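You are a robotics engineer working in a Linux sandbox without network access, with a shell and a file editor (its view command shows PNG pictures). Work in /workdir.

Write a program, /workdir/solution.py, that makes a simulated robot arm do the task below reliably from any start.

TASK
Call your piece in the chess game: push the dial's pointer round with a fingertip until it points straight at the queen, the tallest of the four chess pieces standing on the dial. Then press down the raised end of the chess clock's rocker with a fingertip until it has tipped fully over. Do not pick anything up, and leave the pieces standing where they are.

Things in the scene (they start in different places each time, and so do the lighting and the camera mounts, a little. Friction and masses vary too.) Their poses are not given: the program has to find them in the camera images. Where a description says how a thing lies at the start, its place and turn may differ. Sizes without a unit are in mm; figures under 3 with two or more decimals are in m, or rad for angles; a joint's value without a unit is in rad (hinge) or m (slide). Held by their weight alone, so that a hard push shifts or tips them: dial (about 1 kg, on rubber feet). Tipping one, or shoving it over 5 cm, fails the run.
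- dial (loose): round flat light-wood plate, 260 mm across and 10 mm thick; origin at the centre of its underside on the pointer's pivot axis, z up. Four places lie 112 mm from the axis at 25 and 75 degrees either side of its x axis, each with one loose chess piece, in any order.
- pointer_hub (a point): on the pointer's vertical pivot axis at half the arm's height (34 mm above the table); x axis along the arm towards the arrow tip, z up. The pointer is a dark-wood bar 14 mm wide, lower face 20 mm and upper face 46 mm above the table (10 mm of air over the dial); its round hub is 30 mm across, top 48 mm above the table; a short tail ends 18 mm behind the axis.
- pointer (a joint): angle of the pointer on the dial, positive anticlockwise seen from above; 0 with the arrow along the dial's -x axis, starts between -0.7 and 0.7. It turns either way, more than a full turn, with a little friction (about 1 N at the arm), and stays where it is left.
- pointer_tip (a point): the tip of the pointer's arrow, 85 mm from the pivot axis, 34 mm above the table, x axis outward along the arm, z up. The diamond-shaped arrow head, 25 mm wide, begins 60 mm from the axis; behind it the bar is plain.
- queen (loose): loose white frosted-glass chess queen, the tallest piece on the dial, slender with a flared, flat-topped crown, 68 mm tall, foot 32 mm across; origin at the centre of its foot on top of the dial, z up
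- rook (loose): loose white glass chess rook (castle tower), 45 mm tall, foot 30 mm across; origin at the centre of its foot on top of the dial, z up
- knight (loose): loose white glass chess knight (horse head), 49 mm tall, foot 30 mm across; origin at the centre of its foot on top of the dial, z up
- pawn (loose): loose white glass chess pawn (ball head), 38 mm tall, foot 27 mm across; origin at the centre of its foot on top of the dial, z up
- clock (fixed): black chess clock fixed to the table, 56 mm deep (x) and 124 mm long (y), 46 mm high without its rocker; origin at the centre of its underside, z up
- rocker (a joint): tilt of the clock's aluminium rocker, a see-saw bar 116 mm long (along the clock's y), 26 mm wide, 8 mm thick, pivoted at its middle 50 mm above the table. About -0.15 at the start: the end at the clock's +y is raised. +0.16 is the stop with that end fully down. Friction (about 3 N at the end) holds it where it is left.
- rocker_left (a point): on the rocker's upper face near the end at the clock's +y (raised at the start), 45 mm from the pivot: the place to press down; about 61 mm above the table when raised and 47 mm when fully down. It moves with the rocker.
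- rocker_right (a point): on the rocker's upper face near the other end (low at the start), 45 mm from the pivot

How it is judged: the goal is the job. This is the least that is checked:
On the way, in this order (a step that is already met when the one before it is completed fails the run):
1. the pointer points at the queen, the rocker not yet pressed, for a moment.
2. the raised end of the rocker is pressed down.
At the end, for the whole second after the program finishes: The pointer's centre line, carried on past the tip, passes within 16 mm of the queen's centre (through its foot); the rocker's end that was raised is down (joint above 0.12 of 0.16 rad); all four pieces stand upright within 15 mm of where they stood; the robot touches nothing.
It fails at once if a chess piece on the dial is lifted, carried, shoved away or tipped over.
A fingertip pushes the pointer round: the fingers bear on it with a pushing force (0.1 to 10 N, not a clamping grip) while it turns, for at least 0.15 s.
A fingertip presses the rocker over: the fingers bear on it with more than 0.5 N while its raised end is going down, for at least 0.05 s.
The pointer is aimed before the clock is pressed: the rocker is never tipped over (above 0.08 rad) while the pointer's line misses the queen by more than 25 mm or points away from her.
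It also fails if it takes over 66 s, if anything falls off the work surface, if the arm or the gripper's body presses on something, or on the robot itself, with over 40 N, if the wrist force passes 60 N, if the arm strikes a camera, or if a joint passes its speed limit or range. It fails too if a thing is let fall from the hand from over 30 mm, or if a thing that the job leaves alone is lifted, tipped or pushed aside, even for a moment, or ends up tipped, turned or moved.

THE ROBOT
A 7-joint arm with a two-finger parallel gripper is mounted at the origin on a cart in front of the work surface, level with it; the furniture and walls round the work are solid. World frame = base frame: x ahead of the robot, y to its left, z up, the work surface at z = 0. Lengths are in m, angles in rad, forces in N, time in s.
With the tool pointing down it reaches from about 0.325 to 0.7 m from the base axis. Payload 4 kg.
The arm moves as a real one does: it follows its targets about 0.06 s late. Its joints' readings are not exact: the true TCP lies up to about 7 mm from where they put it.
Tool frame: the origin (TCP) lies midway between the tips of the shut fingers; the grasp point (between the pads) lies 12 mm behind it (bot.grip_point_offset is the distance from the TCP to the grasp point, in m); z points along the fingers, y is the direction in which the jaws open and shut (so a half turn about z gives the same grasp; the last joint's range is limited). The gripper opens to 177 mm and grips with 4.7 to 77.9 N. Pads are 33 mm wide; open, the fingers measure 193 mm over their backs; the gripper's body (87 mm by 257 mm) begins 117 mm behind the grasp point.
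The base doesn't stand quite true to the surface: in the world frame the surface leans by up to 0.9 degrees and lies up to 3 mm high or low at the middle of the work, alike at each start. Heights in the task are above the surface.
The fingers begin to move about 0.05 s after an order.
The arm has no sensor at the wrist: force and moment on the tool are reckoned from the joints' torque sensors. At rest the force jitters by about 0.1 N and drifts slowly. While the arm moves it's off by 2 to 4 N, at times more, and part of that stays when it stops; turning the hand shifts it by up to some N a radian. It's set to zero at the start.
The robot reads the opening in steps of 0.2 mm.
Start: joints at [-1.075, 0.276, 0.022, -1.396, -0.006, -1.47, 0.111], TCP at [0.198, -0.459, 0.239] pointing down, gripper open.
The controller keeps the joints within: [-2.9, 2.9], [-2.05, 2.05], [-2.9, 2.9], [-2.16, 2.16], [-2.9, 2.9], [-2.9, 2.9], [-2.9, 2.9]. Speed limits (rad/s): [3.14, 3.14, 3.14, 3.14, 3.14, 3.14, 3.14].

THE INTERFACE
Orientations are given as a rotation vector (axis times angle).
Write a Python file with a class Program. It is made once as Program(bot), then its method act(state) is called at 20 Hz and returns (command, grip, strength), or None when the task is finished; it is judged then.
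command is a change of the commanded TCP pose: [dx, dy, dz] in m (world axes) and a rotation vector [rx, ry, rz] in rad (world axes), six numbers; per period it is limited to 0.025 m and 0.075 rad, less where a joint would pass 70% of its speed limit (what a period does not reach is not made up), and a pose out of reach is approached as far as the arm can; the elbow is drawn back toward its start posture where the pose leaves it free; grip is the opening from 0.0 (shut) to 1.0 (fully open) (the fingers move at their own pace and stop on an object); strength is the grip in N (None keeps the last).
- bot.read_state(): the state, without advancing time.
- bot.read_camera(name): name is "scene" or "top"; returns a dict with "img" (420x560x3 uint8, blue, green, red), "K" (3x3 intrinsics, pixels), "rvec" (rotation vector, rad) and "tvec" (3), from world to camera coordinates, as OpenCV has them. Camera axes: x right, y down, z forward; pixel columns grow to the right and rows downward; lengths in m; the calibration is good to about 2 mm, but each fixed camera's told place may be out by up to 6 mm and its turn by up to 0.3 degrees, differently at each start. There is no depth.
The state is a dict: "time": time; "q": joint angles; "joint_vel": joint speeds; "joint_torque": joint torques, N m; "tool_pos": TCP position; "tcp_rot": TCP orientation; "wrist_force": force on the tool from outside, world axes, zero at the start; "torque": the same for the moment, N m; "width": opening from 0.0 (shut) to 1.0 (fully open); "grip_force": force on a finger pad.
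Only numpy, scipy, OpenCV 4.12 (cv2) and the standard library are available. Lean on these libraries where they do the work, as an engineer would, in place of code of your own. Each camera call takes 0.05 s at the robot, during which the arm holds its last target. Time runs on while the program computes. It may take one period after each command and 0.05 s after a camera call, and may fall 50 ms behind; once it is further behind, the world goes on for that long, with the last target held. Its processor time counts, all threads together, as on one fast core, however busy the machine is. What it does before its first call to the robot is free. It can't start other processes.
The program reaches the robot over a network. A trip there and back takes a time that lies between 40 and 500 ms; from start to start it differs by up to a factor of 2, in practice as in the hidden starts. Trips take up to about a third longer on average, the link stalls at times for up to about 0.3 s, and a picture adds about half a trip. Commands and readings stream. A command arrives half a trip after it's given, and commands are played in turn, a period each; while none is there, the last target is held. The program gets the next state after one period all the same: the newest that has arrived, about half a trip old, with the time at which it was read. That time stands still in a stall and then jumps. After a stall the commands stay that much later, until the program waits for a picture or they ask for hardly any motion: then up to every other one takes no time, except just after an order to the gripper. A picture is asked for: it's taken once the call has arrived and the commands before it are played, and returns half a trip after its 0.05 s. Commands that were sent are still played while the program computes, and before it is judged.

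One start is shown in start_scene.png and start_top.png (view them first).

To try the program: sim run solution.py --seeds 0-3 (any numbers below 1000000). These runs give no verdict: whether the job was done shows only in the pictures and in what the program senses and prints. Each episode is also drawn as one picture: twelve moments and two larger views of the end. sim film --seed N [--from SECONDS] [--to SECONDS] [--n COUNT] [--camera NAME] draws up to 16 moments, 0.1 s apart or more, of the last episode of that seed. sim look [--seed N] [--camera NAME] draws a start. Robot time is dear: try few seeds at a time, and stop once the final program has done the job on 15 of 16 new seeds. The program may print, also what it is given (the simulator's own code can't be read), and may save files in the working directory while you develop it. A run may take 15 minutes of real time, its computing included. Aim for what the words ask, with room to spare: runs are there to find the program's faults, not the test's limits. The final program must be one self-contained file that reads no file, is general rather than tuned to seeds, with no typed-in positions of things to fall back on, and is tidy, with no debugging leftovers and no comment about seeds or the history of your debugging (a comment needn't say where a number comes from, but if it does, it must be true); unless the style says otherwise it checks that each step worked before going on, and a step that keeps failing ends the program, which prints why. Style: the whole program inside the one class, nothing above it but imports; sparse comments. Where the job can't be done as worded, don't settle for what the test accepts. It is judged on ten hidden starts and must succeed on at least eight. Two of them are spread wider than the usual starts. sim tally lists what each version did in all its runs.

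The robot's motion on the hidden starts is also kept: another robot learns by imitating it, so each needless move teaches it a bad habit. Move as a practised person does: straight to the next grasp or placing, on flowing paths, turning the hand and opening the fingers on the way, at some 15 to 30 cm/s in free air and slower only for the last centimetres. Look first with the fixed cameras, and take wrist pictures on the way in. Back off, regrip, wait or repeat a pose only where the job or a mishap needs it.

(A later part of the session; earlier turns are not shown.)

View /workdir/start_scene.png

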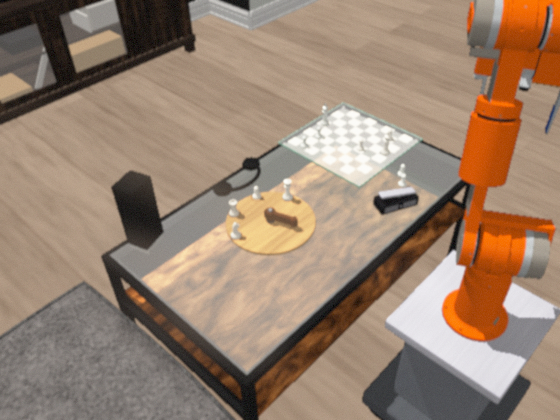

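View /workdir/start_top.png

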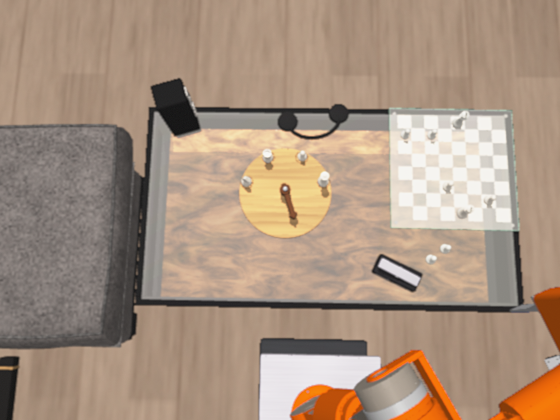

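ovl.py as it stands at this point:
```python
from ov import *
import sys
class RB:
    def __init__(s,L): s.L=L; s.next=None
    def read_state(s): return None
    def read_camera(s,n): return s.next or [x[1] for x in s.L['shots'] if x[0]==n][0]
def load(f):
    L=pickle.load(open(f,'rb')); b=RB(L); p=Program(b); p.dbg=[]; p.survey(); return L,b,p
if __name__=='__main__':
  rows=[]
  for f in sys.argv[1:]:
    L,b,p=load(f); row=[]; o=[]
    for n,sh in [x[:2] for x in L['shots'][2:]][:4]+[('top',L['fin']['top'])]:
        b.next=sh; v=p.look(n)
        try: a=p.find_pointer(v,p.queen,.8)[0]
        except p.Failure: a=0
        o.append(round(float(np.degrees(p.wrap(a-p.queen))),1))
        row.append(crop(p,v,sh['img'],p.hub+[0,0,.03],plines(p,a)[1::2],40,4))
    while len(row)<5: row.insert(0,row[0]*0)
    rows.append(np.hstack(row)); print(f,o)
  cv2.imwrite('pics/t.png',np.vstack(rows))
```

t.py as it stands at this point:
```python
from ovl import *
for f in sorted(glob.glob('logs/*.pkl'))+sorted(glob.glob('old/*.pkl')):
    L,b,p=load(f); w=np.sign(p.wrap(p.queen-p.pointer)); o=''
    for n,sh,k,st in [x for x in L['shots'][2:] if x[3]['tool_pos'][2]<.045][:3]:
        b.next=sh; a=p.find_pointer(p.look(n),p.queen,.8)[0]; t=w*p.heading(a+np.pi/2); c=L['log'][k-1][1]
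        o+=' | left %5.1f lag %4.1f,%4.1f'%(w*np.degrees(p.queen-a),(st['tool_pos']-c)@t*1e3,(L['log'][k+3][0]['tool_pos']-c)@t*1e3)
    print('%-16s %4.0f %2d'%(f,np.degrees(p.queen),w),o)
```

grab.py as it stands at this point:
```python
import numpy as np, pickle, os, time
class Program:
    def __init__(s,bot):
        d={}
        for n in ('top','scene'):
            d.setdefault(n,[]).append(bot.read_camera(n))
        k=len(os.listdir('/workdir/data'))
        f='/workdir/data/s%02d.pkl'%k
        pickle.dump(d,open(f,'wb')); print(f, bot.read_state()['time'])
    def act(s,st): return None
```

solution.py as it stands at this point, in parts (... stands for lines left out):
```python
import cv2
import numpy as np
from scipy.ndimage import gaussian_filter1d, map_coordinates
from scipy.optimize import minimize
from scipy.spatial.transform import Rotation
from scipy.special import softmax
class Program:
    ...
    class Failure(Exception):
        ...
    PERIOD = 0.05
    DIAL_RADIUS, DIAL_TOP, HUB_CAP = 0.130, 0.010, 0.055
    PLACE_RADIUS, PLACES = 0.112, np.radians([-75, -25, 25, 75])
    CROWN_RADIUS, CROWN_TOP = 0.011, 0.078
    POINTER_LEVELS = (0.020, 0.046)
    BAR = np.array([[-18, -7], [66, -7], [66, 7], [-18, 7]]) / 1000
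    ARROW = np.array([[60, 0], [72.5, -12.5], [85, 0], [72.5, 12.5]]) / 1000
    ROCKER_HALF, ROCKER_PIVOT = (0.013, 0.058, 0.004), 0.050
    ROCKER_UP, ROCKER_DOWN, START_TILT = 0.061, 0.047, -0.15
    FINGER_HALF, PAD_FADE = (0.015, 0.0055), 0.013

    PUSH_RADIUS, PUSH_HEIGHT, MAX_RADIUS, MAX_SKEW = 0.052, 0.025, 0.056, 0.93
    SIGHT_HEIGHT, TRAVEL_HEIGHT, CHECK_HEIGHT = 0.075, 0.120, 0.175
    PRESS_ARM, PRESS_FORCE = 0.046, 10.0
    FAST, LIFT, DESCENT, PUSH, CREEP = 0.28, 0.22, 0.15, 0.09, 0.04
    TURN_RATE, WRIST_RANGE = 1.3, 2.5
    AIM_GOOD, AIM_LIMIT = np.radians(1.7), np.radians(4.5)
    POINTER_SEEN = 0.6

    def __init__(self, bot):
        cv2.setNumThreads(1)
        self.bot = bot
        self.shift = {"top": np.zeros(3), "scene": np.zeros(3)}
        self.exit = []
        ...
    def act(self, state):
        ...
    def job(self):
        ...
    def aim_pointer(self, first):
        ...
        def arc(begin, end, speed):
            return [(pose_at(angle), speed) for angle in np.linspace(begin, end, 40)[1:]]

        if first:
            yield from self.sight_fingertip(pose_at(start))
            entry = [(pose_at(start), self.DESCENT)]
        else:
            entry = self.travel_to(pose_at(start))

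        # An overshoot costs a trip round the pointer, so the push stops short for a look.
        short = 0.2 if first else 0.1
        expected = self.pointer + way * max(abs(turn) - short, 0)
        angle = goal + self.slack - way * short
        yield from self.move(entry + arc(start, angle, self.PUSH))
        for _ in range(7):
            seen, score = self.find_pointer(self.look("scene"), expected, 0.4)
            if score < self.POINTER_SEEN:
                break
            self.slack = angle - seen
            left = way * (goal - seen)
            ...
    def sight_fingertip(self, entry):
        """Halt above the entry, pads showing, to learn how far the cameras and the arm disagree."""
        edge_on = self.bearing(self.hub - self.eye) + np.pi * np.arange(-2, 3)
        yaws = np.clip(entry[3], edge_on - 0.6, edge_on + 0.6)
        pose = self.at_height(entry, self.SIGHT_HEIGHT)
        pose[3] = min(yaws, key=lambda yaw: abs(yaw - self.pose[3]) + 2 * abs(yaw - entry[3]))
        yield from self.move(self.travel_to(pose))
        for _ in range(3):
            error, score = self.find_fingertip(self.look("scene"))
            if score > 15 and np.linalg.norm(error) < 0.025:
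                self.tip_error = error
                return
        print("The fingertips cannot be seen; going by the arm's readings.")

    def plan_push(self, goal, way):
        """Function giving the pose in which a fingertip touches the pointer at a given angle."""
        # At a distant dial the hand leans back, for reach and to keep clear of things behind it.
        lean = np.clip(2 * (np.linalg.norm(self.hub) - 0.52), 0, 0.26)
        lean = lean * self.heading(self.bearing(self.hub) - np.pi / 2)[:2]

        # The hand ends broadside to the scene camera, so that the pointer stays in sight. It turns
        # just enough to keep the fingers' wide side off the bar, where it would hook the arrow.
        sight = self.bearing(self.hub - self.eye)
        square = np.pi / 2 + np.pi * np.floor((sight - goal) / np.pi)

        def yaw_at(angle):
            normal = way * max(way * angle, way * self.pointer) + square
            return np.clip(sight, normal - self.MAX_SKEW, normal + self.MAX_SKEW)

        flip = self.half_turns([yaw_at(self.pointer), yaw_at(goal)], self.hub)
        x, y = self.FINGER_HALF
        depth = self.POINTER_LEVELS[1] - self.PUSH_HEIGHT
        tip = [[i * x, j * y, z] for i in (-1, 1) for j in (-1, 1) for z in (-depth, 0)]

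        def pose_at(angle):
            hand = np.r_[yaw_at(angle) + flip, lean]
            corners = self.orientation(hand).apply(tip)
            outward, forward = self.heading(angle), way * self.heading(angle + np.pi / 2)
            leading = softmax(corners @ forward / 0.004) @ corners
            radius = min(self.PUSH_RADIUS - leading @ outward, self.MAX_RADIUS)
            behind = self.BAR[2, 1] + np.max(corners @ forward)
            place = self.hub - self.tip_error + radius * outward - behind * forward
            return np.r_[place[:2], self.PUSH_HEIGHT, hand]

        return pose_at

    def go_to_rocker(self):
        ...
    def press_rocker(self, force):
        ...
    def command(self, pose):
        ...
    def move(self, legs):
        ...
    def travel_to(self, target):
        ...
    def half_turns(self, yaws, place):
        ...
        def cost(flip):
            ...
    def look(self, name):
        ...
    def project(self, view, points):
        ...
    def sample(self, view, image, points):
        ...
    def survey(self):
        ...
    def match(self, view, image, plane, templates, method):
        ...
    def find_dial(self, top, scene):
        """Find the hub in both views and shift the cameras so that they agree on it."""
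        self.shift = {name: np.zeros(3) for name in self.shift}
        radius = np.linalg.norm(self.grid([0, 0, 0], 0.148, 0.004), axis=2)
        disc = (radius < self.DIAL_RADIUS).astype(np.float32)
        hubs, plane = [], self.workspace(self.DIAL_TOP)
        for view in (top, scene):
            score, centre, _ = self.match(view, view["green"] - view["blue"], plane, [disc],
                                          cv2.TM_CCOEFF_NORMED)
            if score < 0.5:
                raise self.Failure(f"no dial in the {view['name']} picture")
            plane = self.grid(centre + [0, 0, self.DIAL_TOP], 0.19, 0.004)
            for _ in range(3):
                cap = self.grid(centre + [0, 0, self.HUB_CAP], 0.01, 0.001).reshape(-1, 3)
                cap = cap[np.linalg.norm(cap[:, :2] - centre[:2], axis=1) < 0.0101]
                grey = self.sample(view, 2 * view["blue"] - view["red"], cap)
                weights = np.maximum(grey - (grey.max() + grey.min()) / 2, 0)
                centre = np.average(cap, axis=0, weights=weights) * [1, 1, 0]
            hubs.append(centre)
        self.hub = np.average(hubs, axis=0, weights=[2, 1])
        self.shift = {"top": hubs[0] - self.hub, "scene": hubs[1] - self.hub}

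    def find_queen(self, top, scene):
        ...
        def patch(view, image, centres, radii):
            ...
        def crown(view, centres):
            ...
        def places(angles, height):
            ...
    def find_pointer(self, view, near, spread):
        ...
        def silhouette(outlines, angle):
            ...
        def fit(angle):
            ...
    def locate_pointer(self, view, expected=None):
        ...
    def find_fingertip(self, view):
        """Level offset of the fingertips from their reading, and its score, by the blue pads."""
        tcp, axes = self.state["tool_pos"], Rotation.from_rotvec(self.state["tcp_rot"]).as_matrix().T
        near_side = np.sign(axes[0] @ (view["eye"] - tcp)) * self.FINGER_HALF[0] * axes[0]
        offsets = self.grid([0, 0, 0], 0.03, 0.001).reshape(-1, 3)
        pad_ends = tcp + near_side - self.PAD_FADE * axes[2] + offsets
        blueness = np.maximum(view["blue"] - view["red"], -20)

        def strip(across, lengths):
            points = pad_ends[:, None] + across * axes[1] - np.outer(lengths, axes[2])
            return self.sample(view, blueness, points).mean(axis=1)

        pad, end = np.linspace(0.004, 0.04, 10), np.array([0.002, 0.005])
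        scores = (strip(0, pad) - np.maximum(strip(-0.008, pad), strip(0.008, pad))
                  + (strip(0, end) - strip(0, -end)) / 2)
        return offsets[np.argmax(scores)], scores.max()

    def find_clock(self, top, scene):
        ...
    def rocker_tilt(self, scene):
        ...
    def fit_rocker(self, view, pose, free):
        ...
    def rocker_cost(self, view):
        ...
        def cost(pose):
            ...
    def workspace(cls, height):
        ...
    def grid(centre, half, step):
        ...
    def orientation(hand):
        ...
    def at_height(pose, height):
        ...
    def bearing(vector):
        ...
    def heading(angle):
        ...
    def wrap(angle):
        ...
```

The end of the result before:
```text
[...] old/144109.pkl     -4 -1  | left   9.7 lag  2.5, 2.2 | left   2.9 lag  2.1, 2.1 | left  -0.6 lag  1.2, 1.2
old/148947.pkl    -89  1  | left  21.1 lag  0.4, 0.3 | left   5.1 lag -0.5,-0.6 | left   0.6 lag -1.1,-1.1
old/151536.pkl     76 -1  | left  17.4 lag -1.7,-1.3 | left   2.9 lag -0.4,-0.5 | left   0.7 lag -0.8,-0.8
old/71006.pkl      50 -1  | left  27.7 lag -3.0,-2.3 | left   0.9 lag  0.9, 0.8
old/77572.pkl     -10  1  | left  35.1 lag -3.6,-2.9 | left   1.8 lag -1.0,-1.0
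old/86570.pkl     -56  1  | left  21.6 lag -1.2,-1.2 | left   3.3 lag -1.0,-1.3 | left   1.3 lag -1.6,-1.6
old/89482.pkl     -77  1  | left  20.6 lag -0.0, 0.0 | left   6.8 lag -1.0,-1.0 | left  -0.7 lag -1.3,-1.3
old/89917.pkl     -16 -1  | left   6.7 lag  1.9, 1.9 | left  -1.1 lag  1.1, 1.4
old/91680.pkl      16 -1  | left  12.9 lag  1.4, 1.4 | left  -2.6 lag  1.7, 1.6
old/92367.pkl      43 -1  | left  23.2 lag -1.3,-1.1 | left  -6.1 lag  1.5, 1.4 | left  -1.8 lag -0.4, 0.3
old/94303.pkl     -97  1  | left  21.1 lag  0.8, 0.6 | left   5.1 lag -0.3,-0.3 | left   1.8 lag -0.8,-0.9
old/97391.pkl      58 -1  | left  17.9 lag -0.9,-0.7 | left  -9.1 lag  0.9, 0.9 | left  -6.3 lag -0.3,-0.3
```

```bash
cd /workdir; python3 - <<'E'
s=open('solution.py').read()
def rep(a,b):
    global s
    assert s.count(a)==1,a
    s=s.replace(a,b)
rep("""            self.slack = angle - seen
""","""            # The arm rests a little off its target, and tends to make up half of that as it goes on.
            lag = (self.pose[:3] - self.state["tool_pos"]) @ self.heading(seen + np.pi / 2)
            self.slack = angle - seen - 0.5 * lag / self.PUSH_RADIUS
""")
rep("""        tcp, axes = self.state["tool_pos"], Rotation.from_rotvec(self.state["tcp_rot"]).as_matrix().T
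""","""        tcp = self.state["tool_pos"]
        axes = Rotation.from_rotvec(self.state["tcp_rot"]).as_matrix().T
""")
rep("and tends to make up half of that as it goes on.","and makes part of that up as it goes on.")
open('solution.py','w').write(s)
E
sim run solution.py --seeds 300-307 | grep -v -e printed -e drawn; sim tally | tail -1
```

```text
seed 300: ran (18.24 s, 0.11 s of it while the program computed)
  peaks (forces smoothed over 0.04 s; joint_speed as a share of its limit): {'wrist_N': 12.97, 'joint_speed': 0.54}
    Done: pointer 0.6 degrees off the queen, rocker down.
seed 301: ran (17.61 s, 0.12 s of it while the program computed)
  peaks (forces smoothed over 0.04 s; joint_speed as a share of its limit): {'wrist_N': 21.59, 'joint_speed': 0.4}
    The fingertips cannot be seen; going by the arm's readings.
    Done: pointer 0.1 degrees off the queen, rocker down.
seed 302: ran (16.47 s, 0.11 s of it while the program computed)
  peaks (forces smoothed over 0.04 s; joint_speed as a share of its limit): {'wrist_N': 20.27, 'joint_speed': 0.57}
    Done: pointer 0.1 degrees off the queen, rocker down.
seed 303: ran (16.13 s, 0.11 s of it while the program computed)
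  peaks (forces smoothed over 0.04 s; joint_speed as a share of its limit): {'wrist_N': 19.61, 'joint_speed': 0.42}
    Done: pointer 1.6 degrees off the queen, rocker down.
seed 304: ran (17.32 s, 0.1 s of it while the program computed)
  peaks (forces smoothed over 0.04 s; joint_speed as a share of its limit): {'wrist_N': 12.59, 'joint_speed': 0.53}
    Done: pointer 0.1 degrees off the queen, rocker down.
seed 305: ran (16.36 s, 0.1 s of it while the program computed)
  peaks (forces smoothed over 0.04 s; joint_speed as a share of its limit): {'wrist_N': 19.36, 'joint_speed': 0.53}
    Done: pointer 1.9 degrees off the queen, rocker down.
seed 306: ran (17.85 s, 0.11 s of it while the program computed)
  peaks (forces smoothed over 0.04 s; joint_speed as a share of its limit): {'wrist_N': 13.86, 'joint_speed': 0.44}
    Done: pointer 1.4 degrees off the queen, rocker down.
seed 307: ran (17.73 s, 0.1 s of it while the program computed)
  peaks (forces smoothed over 0.04 s; joint_speed as a share of its limit): {'wrist_N': 19.98, 'joint_speed': 0.44}
    Done: pointer 0.9 degrees off the queen, rocker down.
8 run
version 16, solution.py as it stands: 8 runs, on seeds 300-307; peak wrist force 22 N, highest fall 0 mm, largest shift of a thing to be left alone 0 mm
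```

```bash
cd /workdir; mv logs/* old; cat solution.py wrap.txt > dev.py; sim run dev.py --seeds 301 | grep -v -e printed -e drawn; cat > t.py <<'E'
from ovl import *
ims=[]
for f in glob.glob('logs/*.pkl')+['old/%s.pkl'%k for k in (151536,124147,136318,89917,77572)]:
    L,b,p=load(f); n,sh,_,st=L['shots'][2]; b.next=sh; v=p.look(n); p.state=st; d,s=p.find_fingertip(v); print(d,s)
    R=Rotation.from_rotvec(st['tcp_rot']); sd=np.sign(R.apply([1,0,0])@(v['eye']-st['tool_pos'])); ln=R.apply([[sd*.015,0,-.013],[sd*.015,0,-.05]])+st['tool_pos']
    c=st['tool_pos']+[0,0,.03]; br=np.clip((v['blue']-v['red'])*2+128,0,255).astype('u1')
    ims.append(np.vstack([crop(p,v,sh['img'],c,[],25,6),crop(p,v,np.dstack([br]*3),c,[(ln,(0,0,255)),(ln+d,(0,255,0))],25,6)]))
cv2.imwrite('pics/t.png',np.hstack(ims))
E
python3 t.py
```

View /workdir/pics/t.png

```text
seed 301: ran (18.22 s, 0.1 s of it while the program computed)
  peaks (forces smoothed over 0.04 s; joint_speed as a share of its limit): {'wrist_N': 20.9, 'joint_speed': 0.4}
    t=0.6 top err 108.9 score 2.8
    tip [ -1. -14.   0.] 9
    tip [ -2. -13.   0.] 9
    tip [ -3. -13.   0.] 11
    The fingertips cannot be seen; going by the arm's readings.
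    t=8.7 scene err 23.5 score 1.2
    t=10.1 scene err 0.7 score 1.8
    t=12.6 scene err -0.6 score 1.9
    tilt 0.120
    Done: pointer 0.6 degrees off the queen, rocker down.
    FINAL t=16.8 top err 0.8 score 2.6
    logs/131741.pkl [0.62  0.241 0.   ] 104 [0.462 0.039 0.   ] -0.12 qmax [1.08 0.61 0.4  1.86 0.3  1.47 1.23]
1 run
[-0.001 -0.014  0.   ] 8.989382
[ 0.004 -0.002  0.   ] 24.248594
[ 0.    -0.007  0.   ] 48.15677
[-0.003 -0.008  0.   ] 42.159256
[-0.002 -0.013  0.   ] 49.031403
[ 0.    -0.009  0.   ] 53.55248
```

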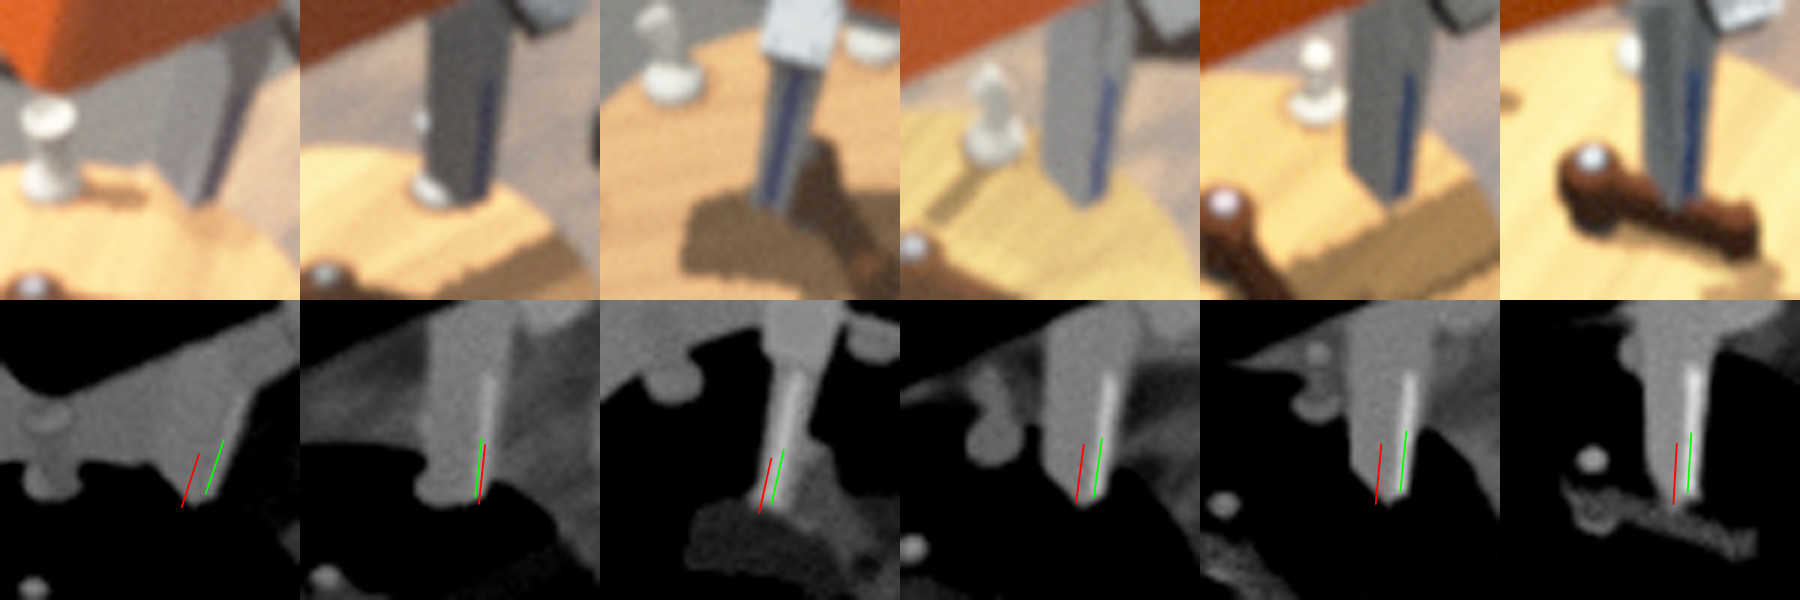

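```bash
cd /workdir; python3 - <<'E'
s=open('solution.py').read()
def rep(a,b):
    global s
    assert s.count(a)==1,a
    s=s.replace(a,b)
i=s.index("        for _ in range(3):\n            error, score"); j=s.index("\n    def plan_push")
s=s[:i]+'''        error, score = self.find_fingertip(self.look("scene"))
        if score > self.PADS_SEEN and np.linalg.norm(error) < 0.022:
            self.tip_error = error
        else:
            print("The fingertips cannot be seen; going by the arm's readings.")
'''+s[j:]
rep("POINTER_SEEN = 0.6","POINTER_SEEN, PADS_SEEN = 0.6, 6.0")
rep("edge_on - 0.6, edge_on + 0.6","edge_on - 0.5, edge_on + 0.5")
open('solution.py','w').write(s)
E
sim run solution.py --seeds 400-415 | grep -v -e printed -e drawn; sim tally | tail -1; cat > t.py <<'E'
import cv2,glob,numpy as np
for name,S in (('a',range(400,408)),('b',range(408,416))):
    ims=[]
    for s in S:
        im=cv2.imread(glob.glob('pics/film_*_%d.png'%s)[0])[675:]
        ims.append(cv2.resize(np.hstack([im[120:310,180:390],im[165:355,760:1060]]),None,fx=1.8,fy=1.8,interpolation=cv2.INTER_CUBIC))
    cv2.imwrite('pics/fin_%s.png'%name,np.vstack([np.hstack(ims[i:i+2]) for i in range(0,8,2)]))
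E
python3 t.py; sed -n 1,200p solution.py; awk 'length>100' solution.py
```

View /workdir/pics/fin_a.png

View /workdir/pics/fin_b.png

```text
seed 400: ran (17.25 s, 0.11 s of it while the program computed)
  peaks (forces smoothed over 0.04 s; joint_speed as a share of its limit): {'wrist_N': 19.45, 'joint_speed': 0.39}
    Done: pointer 1.1 degrees off the queen, rocker down.
seed 401: ran (15.75 s, 0.11 s of it while the program computed)
  peaks (forces smoothed over 0.04 s; joint_speed as a share of its limit): {'wrist_N': 18.01, 'joint_speed': 0.44}
    Done: pointer 2.6 degrees off the queen, rocker down.
seed 402: ran (18.02 s, 0.1 s of it while the program computed)
  peaks (forces smoothed over 0.04 s; joint_speed as a share of its limit): {'wrist_N': 22.91, 'joint_speed': 0.62}
    Done: pointer 4.1 degrees off the queen, rocker down.
seed 403: ran (16.95 s, 0.1 s of it while the program computed)
  peaks (forces smoothed over 0.04 s; joint_speed as a share of its limit): {'wrist_N': 21.9, 'joint_speed': 0.49}
    Done: pointer 0.4 degrees off the queen, rocker down.
seed 404: ran (17.1 s, 0.11 s of it while the program computed)
  peaks (forces smoothed over 0.04 s; joint_speed as a share of its limit): {'wrist_N': 19.72, 'joint_speed': 0.33}
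    Done: pointer 0.4 degrees off the queen, rocker down.
seed 405: ran (28.92 s, 0.18 s of it while the program computed)
  peaks (forces smoothed over 0.04 s; joint_speed as a share of its limit): {'wrist_N': 24.67, 'joint_speed': 0.56}
    Giving up: the rocker does not tip fully over
seed 406: ran (16.92 s, 0.11 s of it while the program computed)
  peaks (forces smoothed over 0.04 s; joint_speed as a share of its limit): {'wrist_N': 22.42, 'joint_speed': 0.5}
    Done: pointer 2.1 degrees off the queen, rocker down.
seed 407: ran (17.16 s, 0.11 s of it while the program computed)
  peaks (forces smoothed over 0.04 s; joint_speed as a share of its limit): {'wrist_N': 15.81, 'joint_speed': 0.43}
    Done: pointer 0.4 degrees off the queen, rocker down.
seed 408: ran (21.22 s, 0.1 s of it while the program computed)
  peaks (forces smoothed over 0.04 s; joint_speed as a share of its limit): {'wrist_N': 20.85, 'joint_speed': 0.55}
    Done: pointer 0.6 degrees off the queen, rocker down.
seed 409: ran (18.25 s, 0.11 s of it while the program computed)
  peaks (forces smoothed over 0.04 s; joint_speed as a share of its limit): {'wrist_N': 22.83, 'joint_speed': 0.5}
    Done: pointer 1.4 degrees off the queen, rocker down.
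seed 410: ran (17.93 s, 0.1 s of it while the program computed)
  peaks (forces smoothed over 0.04 s; joint_speed as a share of its limit): {'wrist_N': 19.0, 'joint_speed': 0.5}
    Done: pointer 0.4 degrees off the queen, rocker down.
seed 411: ran (16.61 s, 0.17 s of it while the program computed)
  peaks (forces smoothed over 0.04 s; joint_speed as a share of its limit): {'wrist_N': 19.75, 'joint_speed': 0.48}
    Done: pointer 0.1 degrees off the queen, rocker down.
seed 412: ran (16.77 s, 0.09 s of it while the program computed)
  peaks (forces smoothed over 0.04 s; joint_speed as a share of its limit): {'wrist_N': 20.73, 'joint_speed': 0.25}
    Done: pointer 0.9 degrees off the queen, rocker down.
seed 413: ran (15.56 s, 0.11 s of it while the program computed)
  peaks (forces smoothed over 0.04 s; joint_speed as a share of its limit): {'wrist_N': 19.6, 'joint_speed': 0.55}
    Done: pointer 0.9 degrees off the queen, rocker down.
seed 414: ran (18.02 s, 0.11 s of it while the program computed)
  peaks (forces smoothed over 0.04 s; joint_speed as a share of its limit): {'wrist_N': 21.99, 'joint_speed': 0.49}
    Done: pointer 0.9 degrees off the queen, rocker down.
seed 415: ran (17.27 s, 0.1 s of it while the program computed)
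  peaks (forces smoothed over 0.04 s; joint_speed as a share of its limit): {'wrist_N': 23.22, 'joint_speed': 0.45}
    Done: pointer 0.9 degrees off the queen, rocker down.
16 run
version 18, solution.py as it stands: 16 runs, on seeds 400-415; peak wrist force 25 N, highest fall 0 mm, largest shift of a thing to be left alone 0 mm
import cv2
import numpy as np
from scipy.ndimage import gaussian_filter1d, map_coordinates
from scipy.optimize import minimize
from scipy.spatial.transform import Rotation
from scipy.special import softmax


class Program:
    """Push the dial's pointer round to the queen, then press the clock's rocker."""

    class Failure(Exception):
        pass

    PERIOD = 0.05

    DIAL_RADIUS, DIAL_TOP, HUB_CAP = 0.130, 0.010, 0.055
    PLACE_RADIUS, PLACES = 0.112, np.radians([-75, -25, 25, 75])
    CROWN_RADIUS, CROWN_TOP = 0.011, 0.078
    POINTER_LEVELS = (0.020, 0.046)
    BAR = np.array([[-18, -7], [66, -7], [66, 7], [-18, 7]]) / 1000
    ARROW = np.array([[60, 0], [72.5, -12.5], [85, 0], [72.5, 12.5]]) / 1000
    ROCKER_HALF, ROCKER_PIVOT = (0.013, 0.058, 0.004), 0.050
    ROCKER_UP, ROCKER_DOWN, START_TILT = 0.061, 0.047, -0.15
    FINGER_HALF, PAD_FADE = (0.015, 0.0055), 0.013

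    PUSH_RADIUS, PUSH_HEIGHT, MAX_RADIUS, MAX_SKEW = 0.052, 0.025, 0.056, 0.93
    SIGHT_HEIGHT, TRAVEL_HEIGHT, CHECK_HEIGHT = 0.075, 0.120, 0.175
    PRESS_ARM, PRESS_FORCE = 0.046, 10.0
    FAST, LIFT, DESCENT, PUSH, CREEP = 0.28, 0.22, 0.15, 0.09, 0.04
    TURN_RATE, WRIST_RANGE = 1.3, 2.5
    AIM_GOOD, AIM_LIMIT = np.radians(1.7), np.radians(4.5)
    POINTER_SEEN, PADS_SEEN = 0.6, 6.0

    def __init__(self, bot):
        cv2.setNumThreads(1)
        self.bot = bot
        self.shift = {"top": np.zeros(3), "scene": np.zeros(3)}
        self.exit = []
        self.tip_error = np.zeros(3)
        self.slack = 0.0
        self.steps = self.job()

    def act(self, state):
        self.state = state
        try:
            command = next(self.steps, None)
        except self.Failure as reason:
            print("Giving up:", reason)
            return None
        return None if command is None else (command, 0.0, 20.0)

    # ---- the job

    def job(self):
        # A pose is (x, y, z, yaw, lean about x, lean about y), the fingers pointing down.
        across = Rotation.from_rotvec(self.state["tcp_rot"]).apply([1, 0, 0])
        self.pose = np.r_[self.state["tool_pos"], self.bearing(across), 0, 0]
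        self.wrist_zero = self.state["q"][6] + self.pose[3] - self.bearing(self.pose)
        self.survey()
        for attempt in range(4):
            yield from self.aim_pointer(first=attempt == 0)
            yield from self.go_to_rocker()
            self.pointer = self.locate_pointer(self.look("scene"), self.queen)
            miss = abs(self.wrap(self.queen - self.pointer))
            if miss < self.AIM_LIMIT:
                break
        else:
            raise self.Failure("the pointer keeps missing the queen")
        for attempt in range(3):
            if attempt:
                yield from self.go_to_rocker()
                yield from (np.zeros(6) for _ in range(10))  # the press needs readings at rest
            stopped = yield from self.press_rocker(self.PRESS_FORCE + 4 * attempt)
            # The picture shows that the rocker went past level, the force that it met its stop.
            if self.rocker_tilt(self.look("scene")) > 0.03 and stopped:
                print(f"Done: pointer {np.degrees(miss):.1f} degrees off the queen, rocker down.")
                return
        raise self.Failure("the rocker does not tip fully over")

    def aim_pointer(self, first):
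        turn = self.wrap(self.queen - self.pointer)
        way, goal = np.sign(turn), self.pointer + turn
        start = self.pointer + self.slack - way * 0.4
        pose_at = self.plan_push(goal, way)

        def arc(begin, end, speed):
            return [(pose_at(angle), speed) for angle in np.linspace(begin, end, 40)[1:]]

        if first:
            yield from self.sight_fingertip(pose_at(start))
            entry = [(pose_at(start), self.DESCENT)]
        else:
            entry = self.travel_to(pose_at(start))

        # An overshoot costs a trip round the pointer, so the push stops short for a look.
        short = 0.2 if first else 0.1
        expected = self.pointer + way * max(abs(turn) - short, 0)
        angle = goal + self.slack - way * short
        yield from self.move(entry + arc(start, angle, self.PUSH))
        for _ in range(7):
            seen, score = self.find_pointer(self.look("scene"), expected, 0.4)
            if score < self.POINTER_SEEN:
                break
            # The arm rests a little off its target, and makes part of that up as it goes on.
            lag = (self.pose[:3] - self.state["tool_pos"]) @ self.heading(seen + np.pi / 2)
            self.slack = angle - seen - 0.5 * lag / self.PUSH_RADIUS
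            left = way * (goal - seen)
            if left < self.AIM_GOOD:
                break
            expected = goal - way * max(0.3 * (left - 0.2), 0)
            yield from self.move(arc(angle, expected + self.slack, self.CREEP))
            angle = expected + self.slack
        away = -way * 0.010 * self.heading(goal + np.pi / 2) + [0, 0, 0.012]
        self.exit = [(self.pose + np.r_[away, 0, 0, 0], self.PUSH)]

    def sight_fingertip(self, entry):
        """Halt above the entry, pads showing, to learn how far the cameras and the arm disagree."""
        edge_on = self.bearing(self.hub - self.eye) + np.pi * np.arange(-2, 3)
        yaws = np.clip(entry[3], edge_on - 0.5, edge_on + 0.5)
        pose = self.at_height(entry, self.SIGHT_HEIGHT)
        pose[3] = min(yaws, key=lambda yaw: abs(yaw - self.pose[3]) + 2 * abs(yaw - entry[3]))
        yield from self.move(self.travel_to(pose))
        error, score = self.find_fingertip(self.look("scene"))
        if score > self.PADS_SEEN and np.linalg.norm(error) < 0.022:
            self.tip_error = error
        else:
            print("The fingertips cannot be seen; going by the arm's readings.")

    def plan_push(self, goal, way):
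        """Function giving the pose in which a fingertip touches the pointer at a given angle."""
        # At a distant dial the hand leans back, for reach and to keep clear of things behind it.
        lean = np.clip(2 * (np.linalg.norm(self.hub) - 0.52), 0, 0.26)
        lean = lean * self.heading(self.bearing(self.hub) - np.pi / 2)[:2]

        # The hand ends broadside to the scene camera, so that the pointer stays in sight. It turns
        # just enough to keep the fingers' wide side off the bar, where it would hook the arrow.
        sight = self.bearing(self.hub - self.eye)
        square = np.pi / 2 + np.pi * np.floor((sight - goal) / np.pi)

        def yaw_at(angle):
            normal = way * max(way * angle, way * self.pointer) + square
            return np.clip(sight, normal - self.MAX_SKEW, normal + self.MAX_SKEW)

        flip = self.half_turns([yaw_at(self.pointer), yaw_at(goal)], self.hub)
        x, y = self.FINGER_HALF
        depth = self.POINTER_LEVELS[1] - self.PUSH_HEIGHT
        tip = [[i * x, j * y, z] for i in (-1, 1) for j in (-1, 1) for z in (-depth, 0)]

        def pose_at(angle):
            hand = np.r_[yaw_at(angle) + flip, lean]
            corners = self.orientation(hand).apply(tip)
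            outward, forward = self.heading(angle), way * self.heading(angle + np.pi / 2)
            leading = softmax(corners @ forward / 0.004) @ corners
            radius = min(self.PUSH_RADIUS - leading @ outward, self.MAX_RADIUS)
            behind = self.BAR[2, 1] + np.max(corners @ forward)
            place = self.hub - self.tip_error + radius * outward - behind * forward
            return np.r_[place[:2], self.PUSH_HEIGHT, hand]

        return pose_at

    def go_to_rocker(self):
        spot = self.clock - self.tip_error + self.PRESS_ARM * self.heading(self.clock_yaw + np.pi / 2)
        yaw = self.clock_yaw + self.half_turns([self.clock_yaw], spot)
        yield from self.move(self.travel_to(np.r_[spot[:2], self.ROCKER_UP + 0.018, yaw, 0, 0]))

    def press_rocker(self, force):
        """Press until the force rises, then lift clear. Tells whether the stop was felt."""
        rest = self.state["wrist_force"][2]
        offset = self.pose[2] - self.state["tool_pos"][2]
        for _ in range(120):
            height = self.state["tool_pos"][2]
            stopped = self.state["wrist_force"][2] - rest > force
            if stopped or height < self.ROCKER_DOWN - 0.015:
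                break
            # Readings come late: near the stop the target only creeps ahead of them.
            lead = height + offset - self.pose[2]
            room = max(0.0025, height - self.ROCKER_DOWN - 0.005) - lead
            drop = np.clip(room / 2, 0.00025, self.CREEP * self.PERIOD) if room > -0.003 else 0
            yield self.command(self.at_height(self.pose, self.pose[2] - drop))
        yield from self.move([(self.at_height(self.pose, self.CHECK_HEIGHT), self.LIFT)])
        return stopped

    # ---- motion

    def command(self, pose):
        turn = self.orientation(pose[3:]) * self.orientation(self.pose[3:]).inv()
        change = np.r_[pose[:3] - self.pose[:3], turn.as_rotvec()]
        self.pose = pose
        return change

    def move(self, legs):
        """Flow through (pose, speed) legs, rounding the corners and easing in and out."""
        poses = np.array([self.pose] + [pose for pose, _ in legs])
        changes = np.diff(poses, axis=0)
        spans = np.maximum(np.linalg.norm(changes[:, :3], axis=1) / [speed for _, speed in legs],
                           np.linalg.norm(changes[:, 3:], axis=1) / self.TURN_RATE)
        times = np.r_[0, np.cumsum(spans + 1e-6)]
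        ticks = np.arange(-4, np.ceil(times[-1] / self.PERIOD) + 6) * self.PERIOD
        path = np.array([np.interp(ticks, times, column) for column in poses.T]).T
        spot = self.clock - self.tip_error + self.PRESS_ARM * self.heading(self.clock_yaw + np.pi / 2)
```

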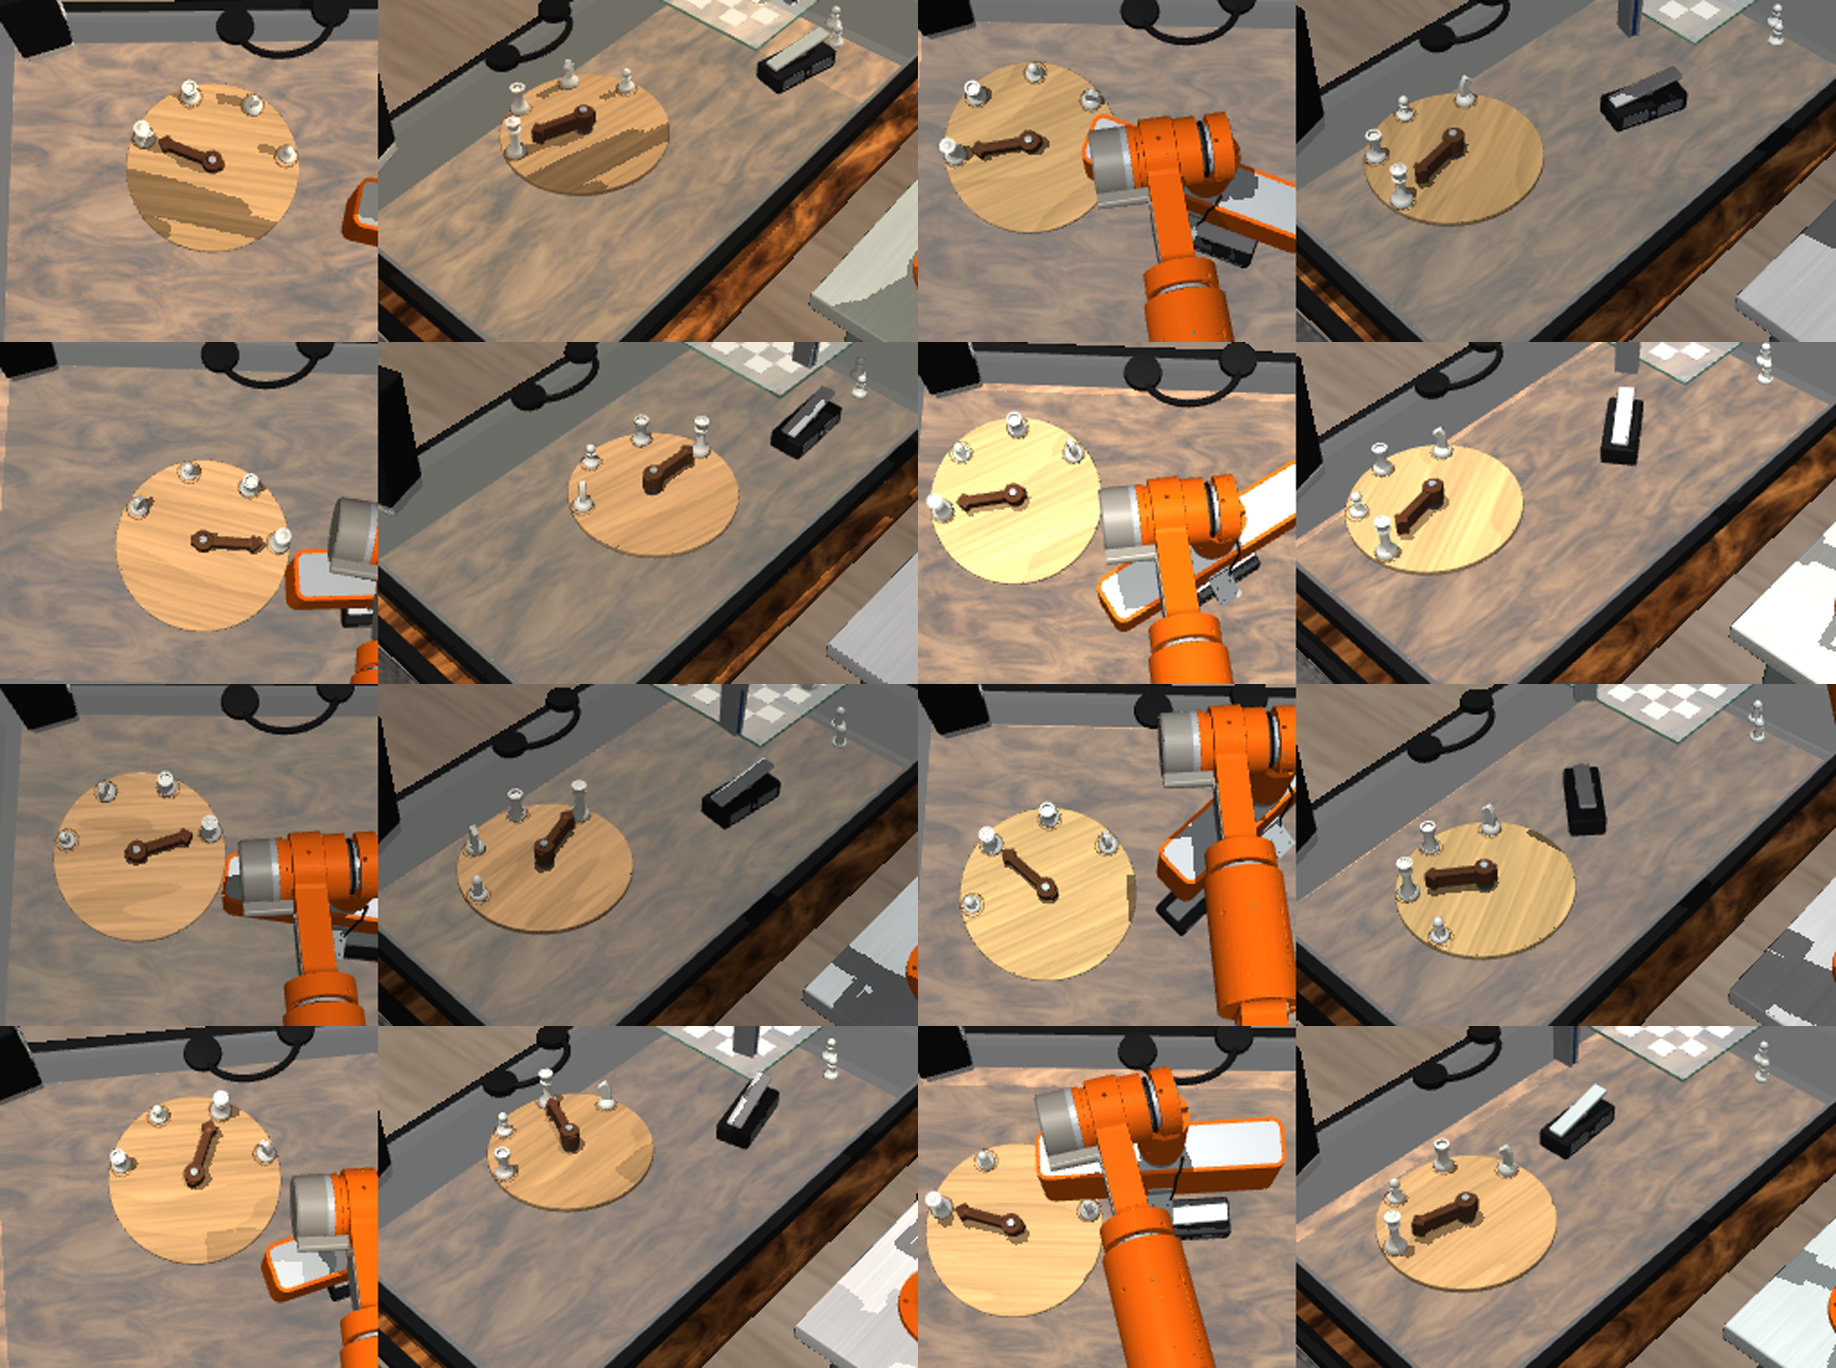

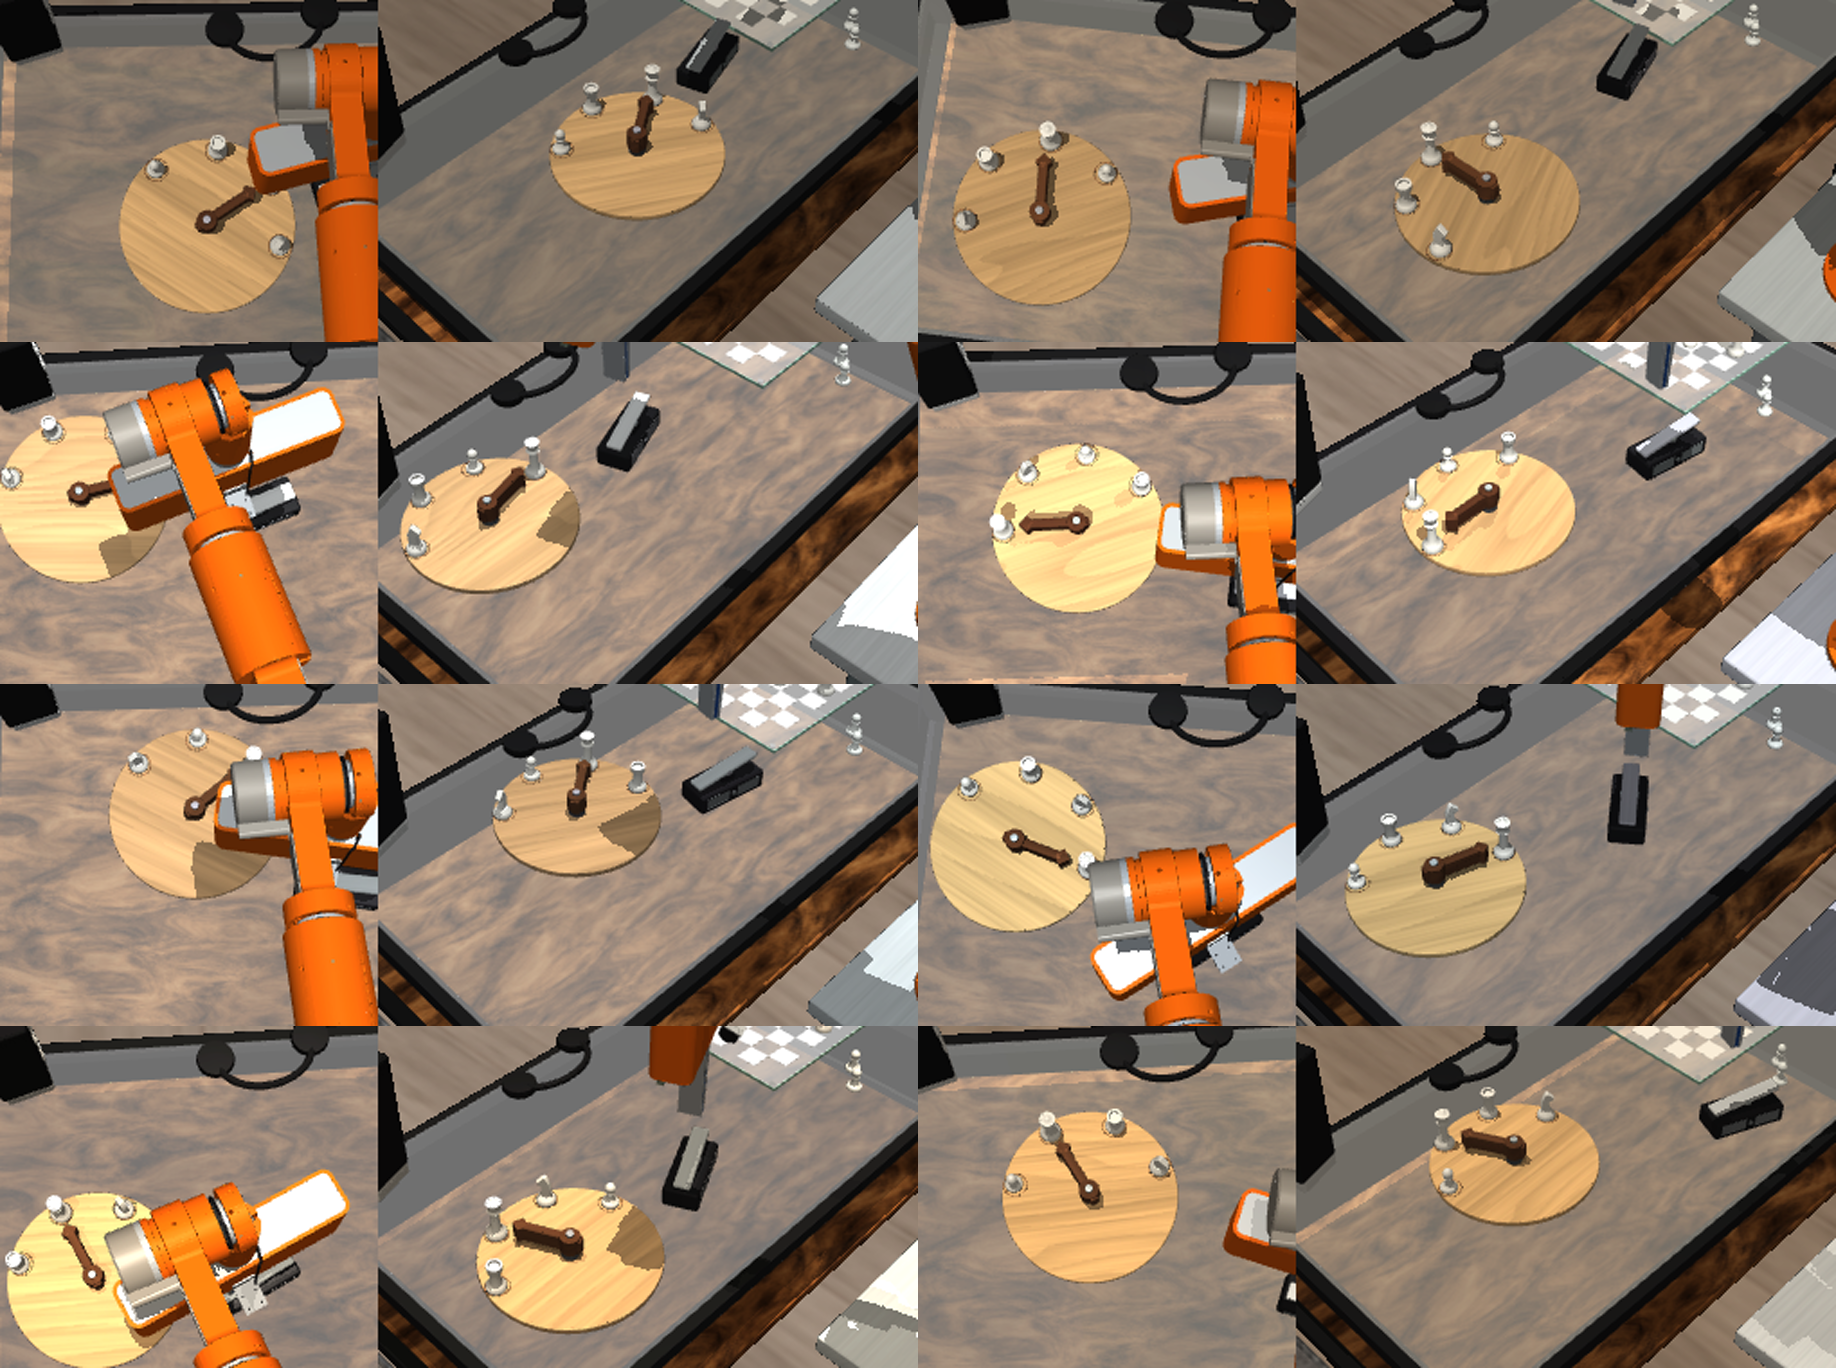

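```bash
cd /workdir; sim run grab.py --seeds 405,403,413,414 | grep pkl; cat > t.py <<'E'
from ovl import *
np.set_printoptions(precision=2,suppress=True,linewidth=250)
S=[]
for f in sorted(glob.glob('data/*.pkl')):
    d=pickle.load(open(f,'rb')); S.append((d['top'][0],d['scene'][0],None))
for f in sorted(glob.glob('logs/*.pkl')+glob.glob('old/*.pkl')):
    L=pickle.load(open(f,'rb')); S.append((L['shots'][0][1],L['shots'][1][1],L['shots'][-1][1]))
pickle.dump(S,open('S.pk','wb'))
ims=[];T=[]
for t,s,e in S:
    p=Program(Bot(dict(top=[t],scene=[s]))); p.survey(); top,v=p.look('top'),p.look('scene')
    pose=p.fit_rocker(top,np.r_[p.clock[:2],p.wrap(2*p.clock_yaw)/2,0],[0,1,2]); fr=p.fit_rocker(v,pose,[0,1,3]); c=p.rocker_cost(v); H=[];ls=[]
    for tl,col in ((-.15,(0,255,0)),(.15,(0,0,255))):
        q=p.fit_rocker(top,np.r_[pose[:3],tl],[0,1,2]); r=p.fit_rocker(v,q,[0,1,2]); H+=[-c(r),np.linalg.norm(r[:2]-q[:2])*1e3,-c(q)]
        ls.append((Rotation.from_euler('xz',[-tl,r[2]]).apply([[i*.013,j*.058,.004] for i,j in ((-1,-1),(1,-1),(1,1),(-1,1))])+[*r[:2],.05],col))
    T.append([pose[2],fr[3],*H])
    if pose[2]>.5: ims.append(crop(p,v,s['img'],p.clock+[0,0,.04],ls,20,7))
print(np.array(sorted(T))); cv2.imwrite('pics/t.png',np.hstack(ims))
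E
python3 t.py
```

View /workdir/pics/t.png

```text
    /workdir/data/s17.pkl 0.5
    /workdir/data/s16.pkl 0.4333
    /workdir/data/s14.pkl 0.425
    /workdir/data/s15.pkl 0.5417
Traceback (most recent call last):
  File "/workdir/t.py", line 11, in <module>
    p=Program(Bot(dict(top=[t],scene=[s]))); p.survey(); top,v=p.look('top'),p.look('scene')
                                             ~~~~~~~~^^
  File "/workdir/solution.py", line 250, in survey
    self.find_clock(top, scene)
    ~~~~~~~~~~~~~~~^^^^^^^^^^^^
  File "/workdir/solution.py", line 396, in find_clock
    raise self.Failure("cannot tell which end of the rocker is raised")
solution.Program.Failure: cannot tell which end of the rocker is raised
```

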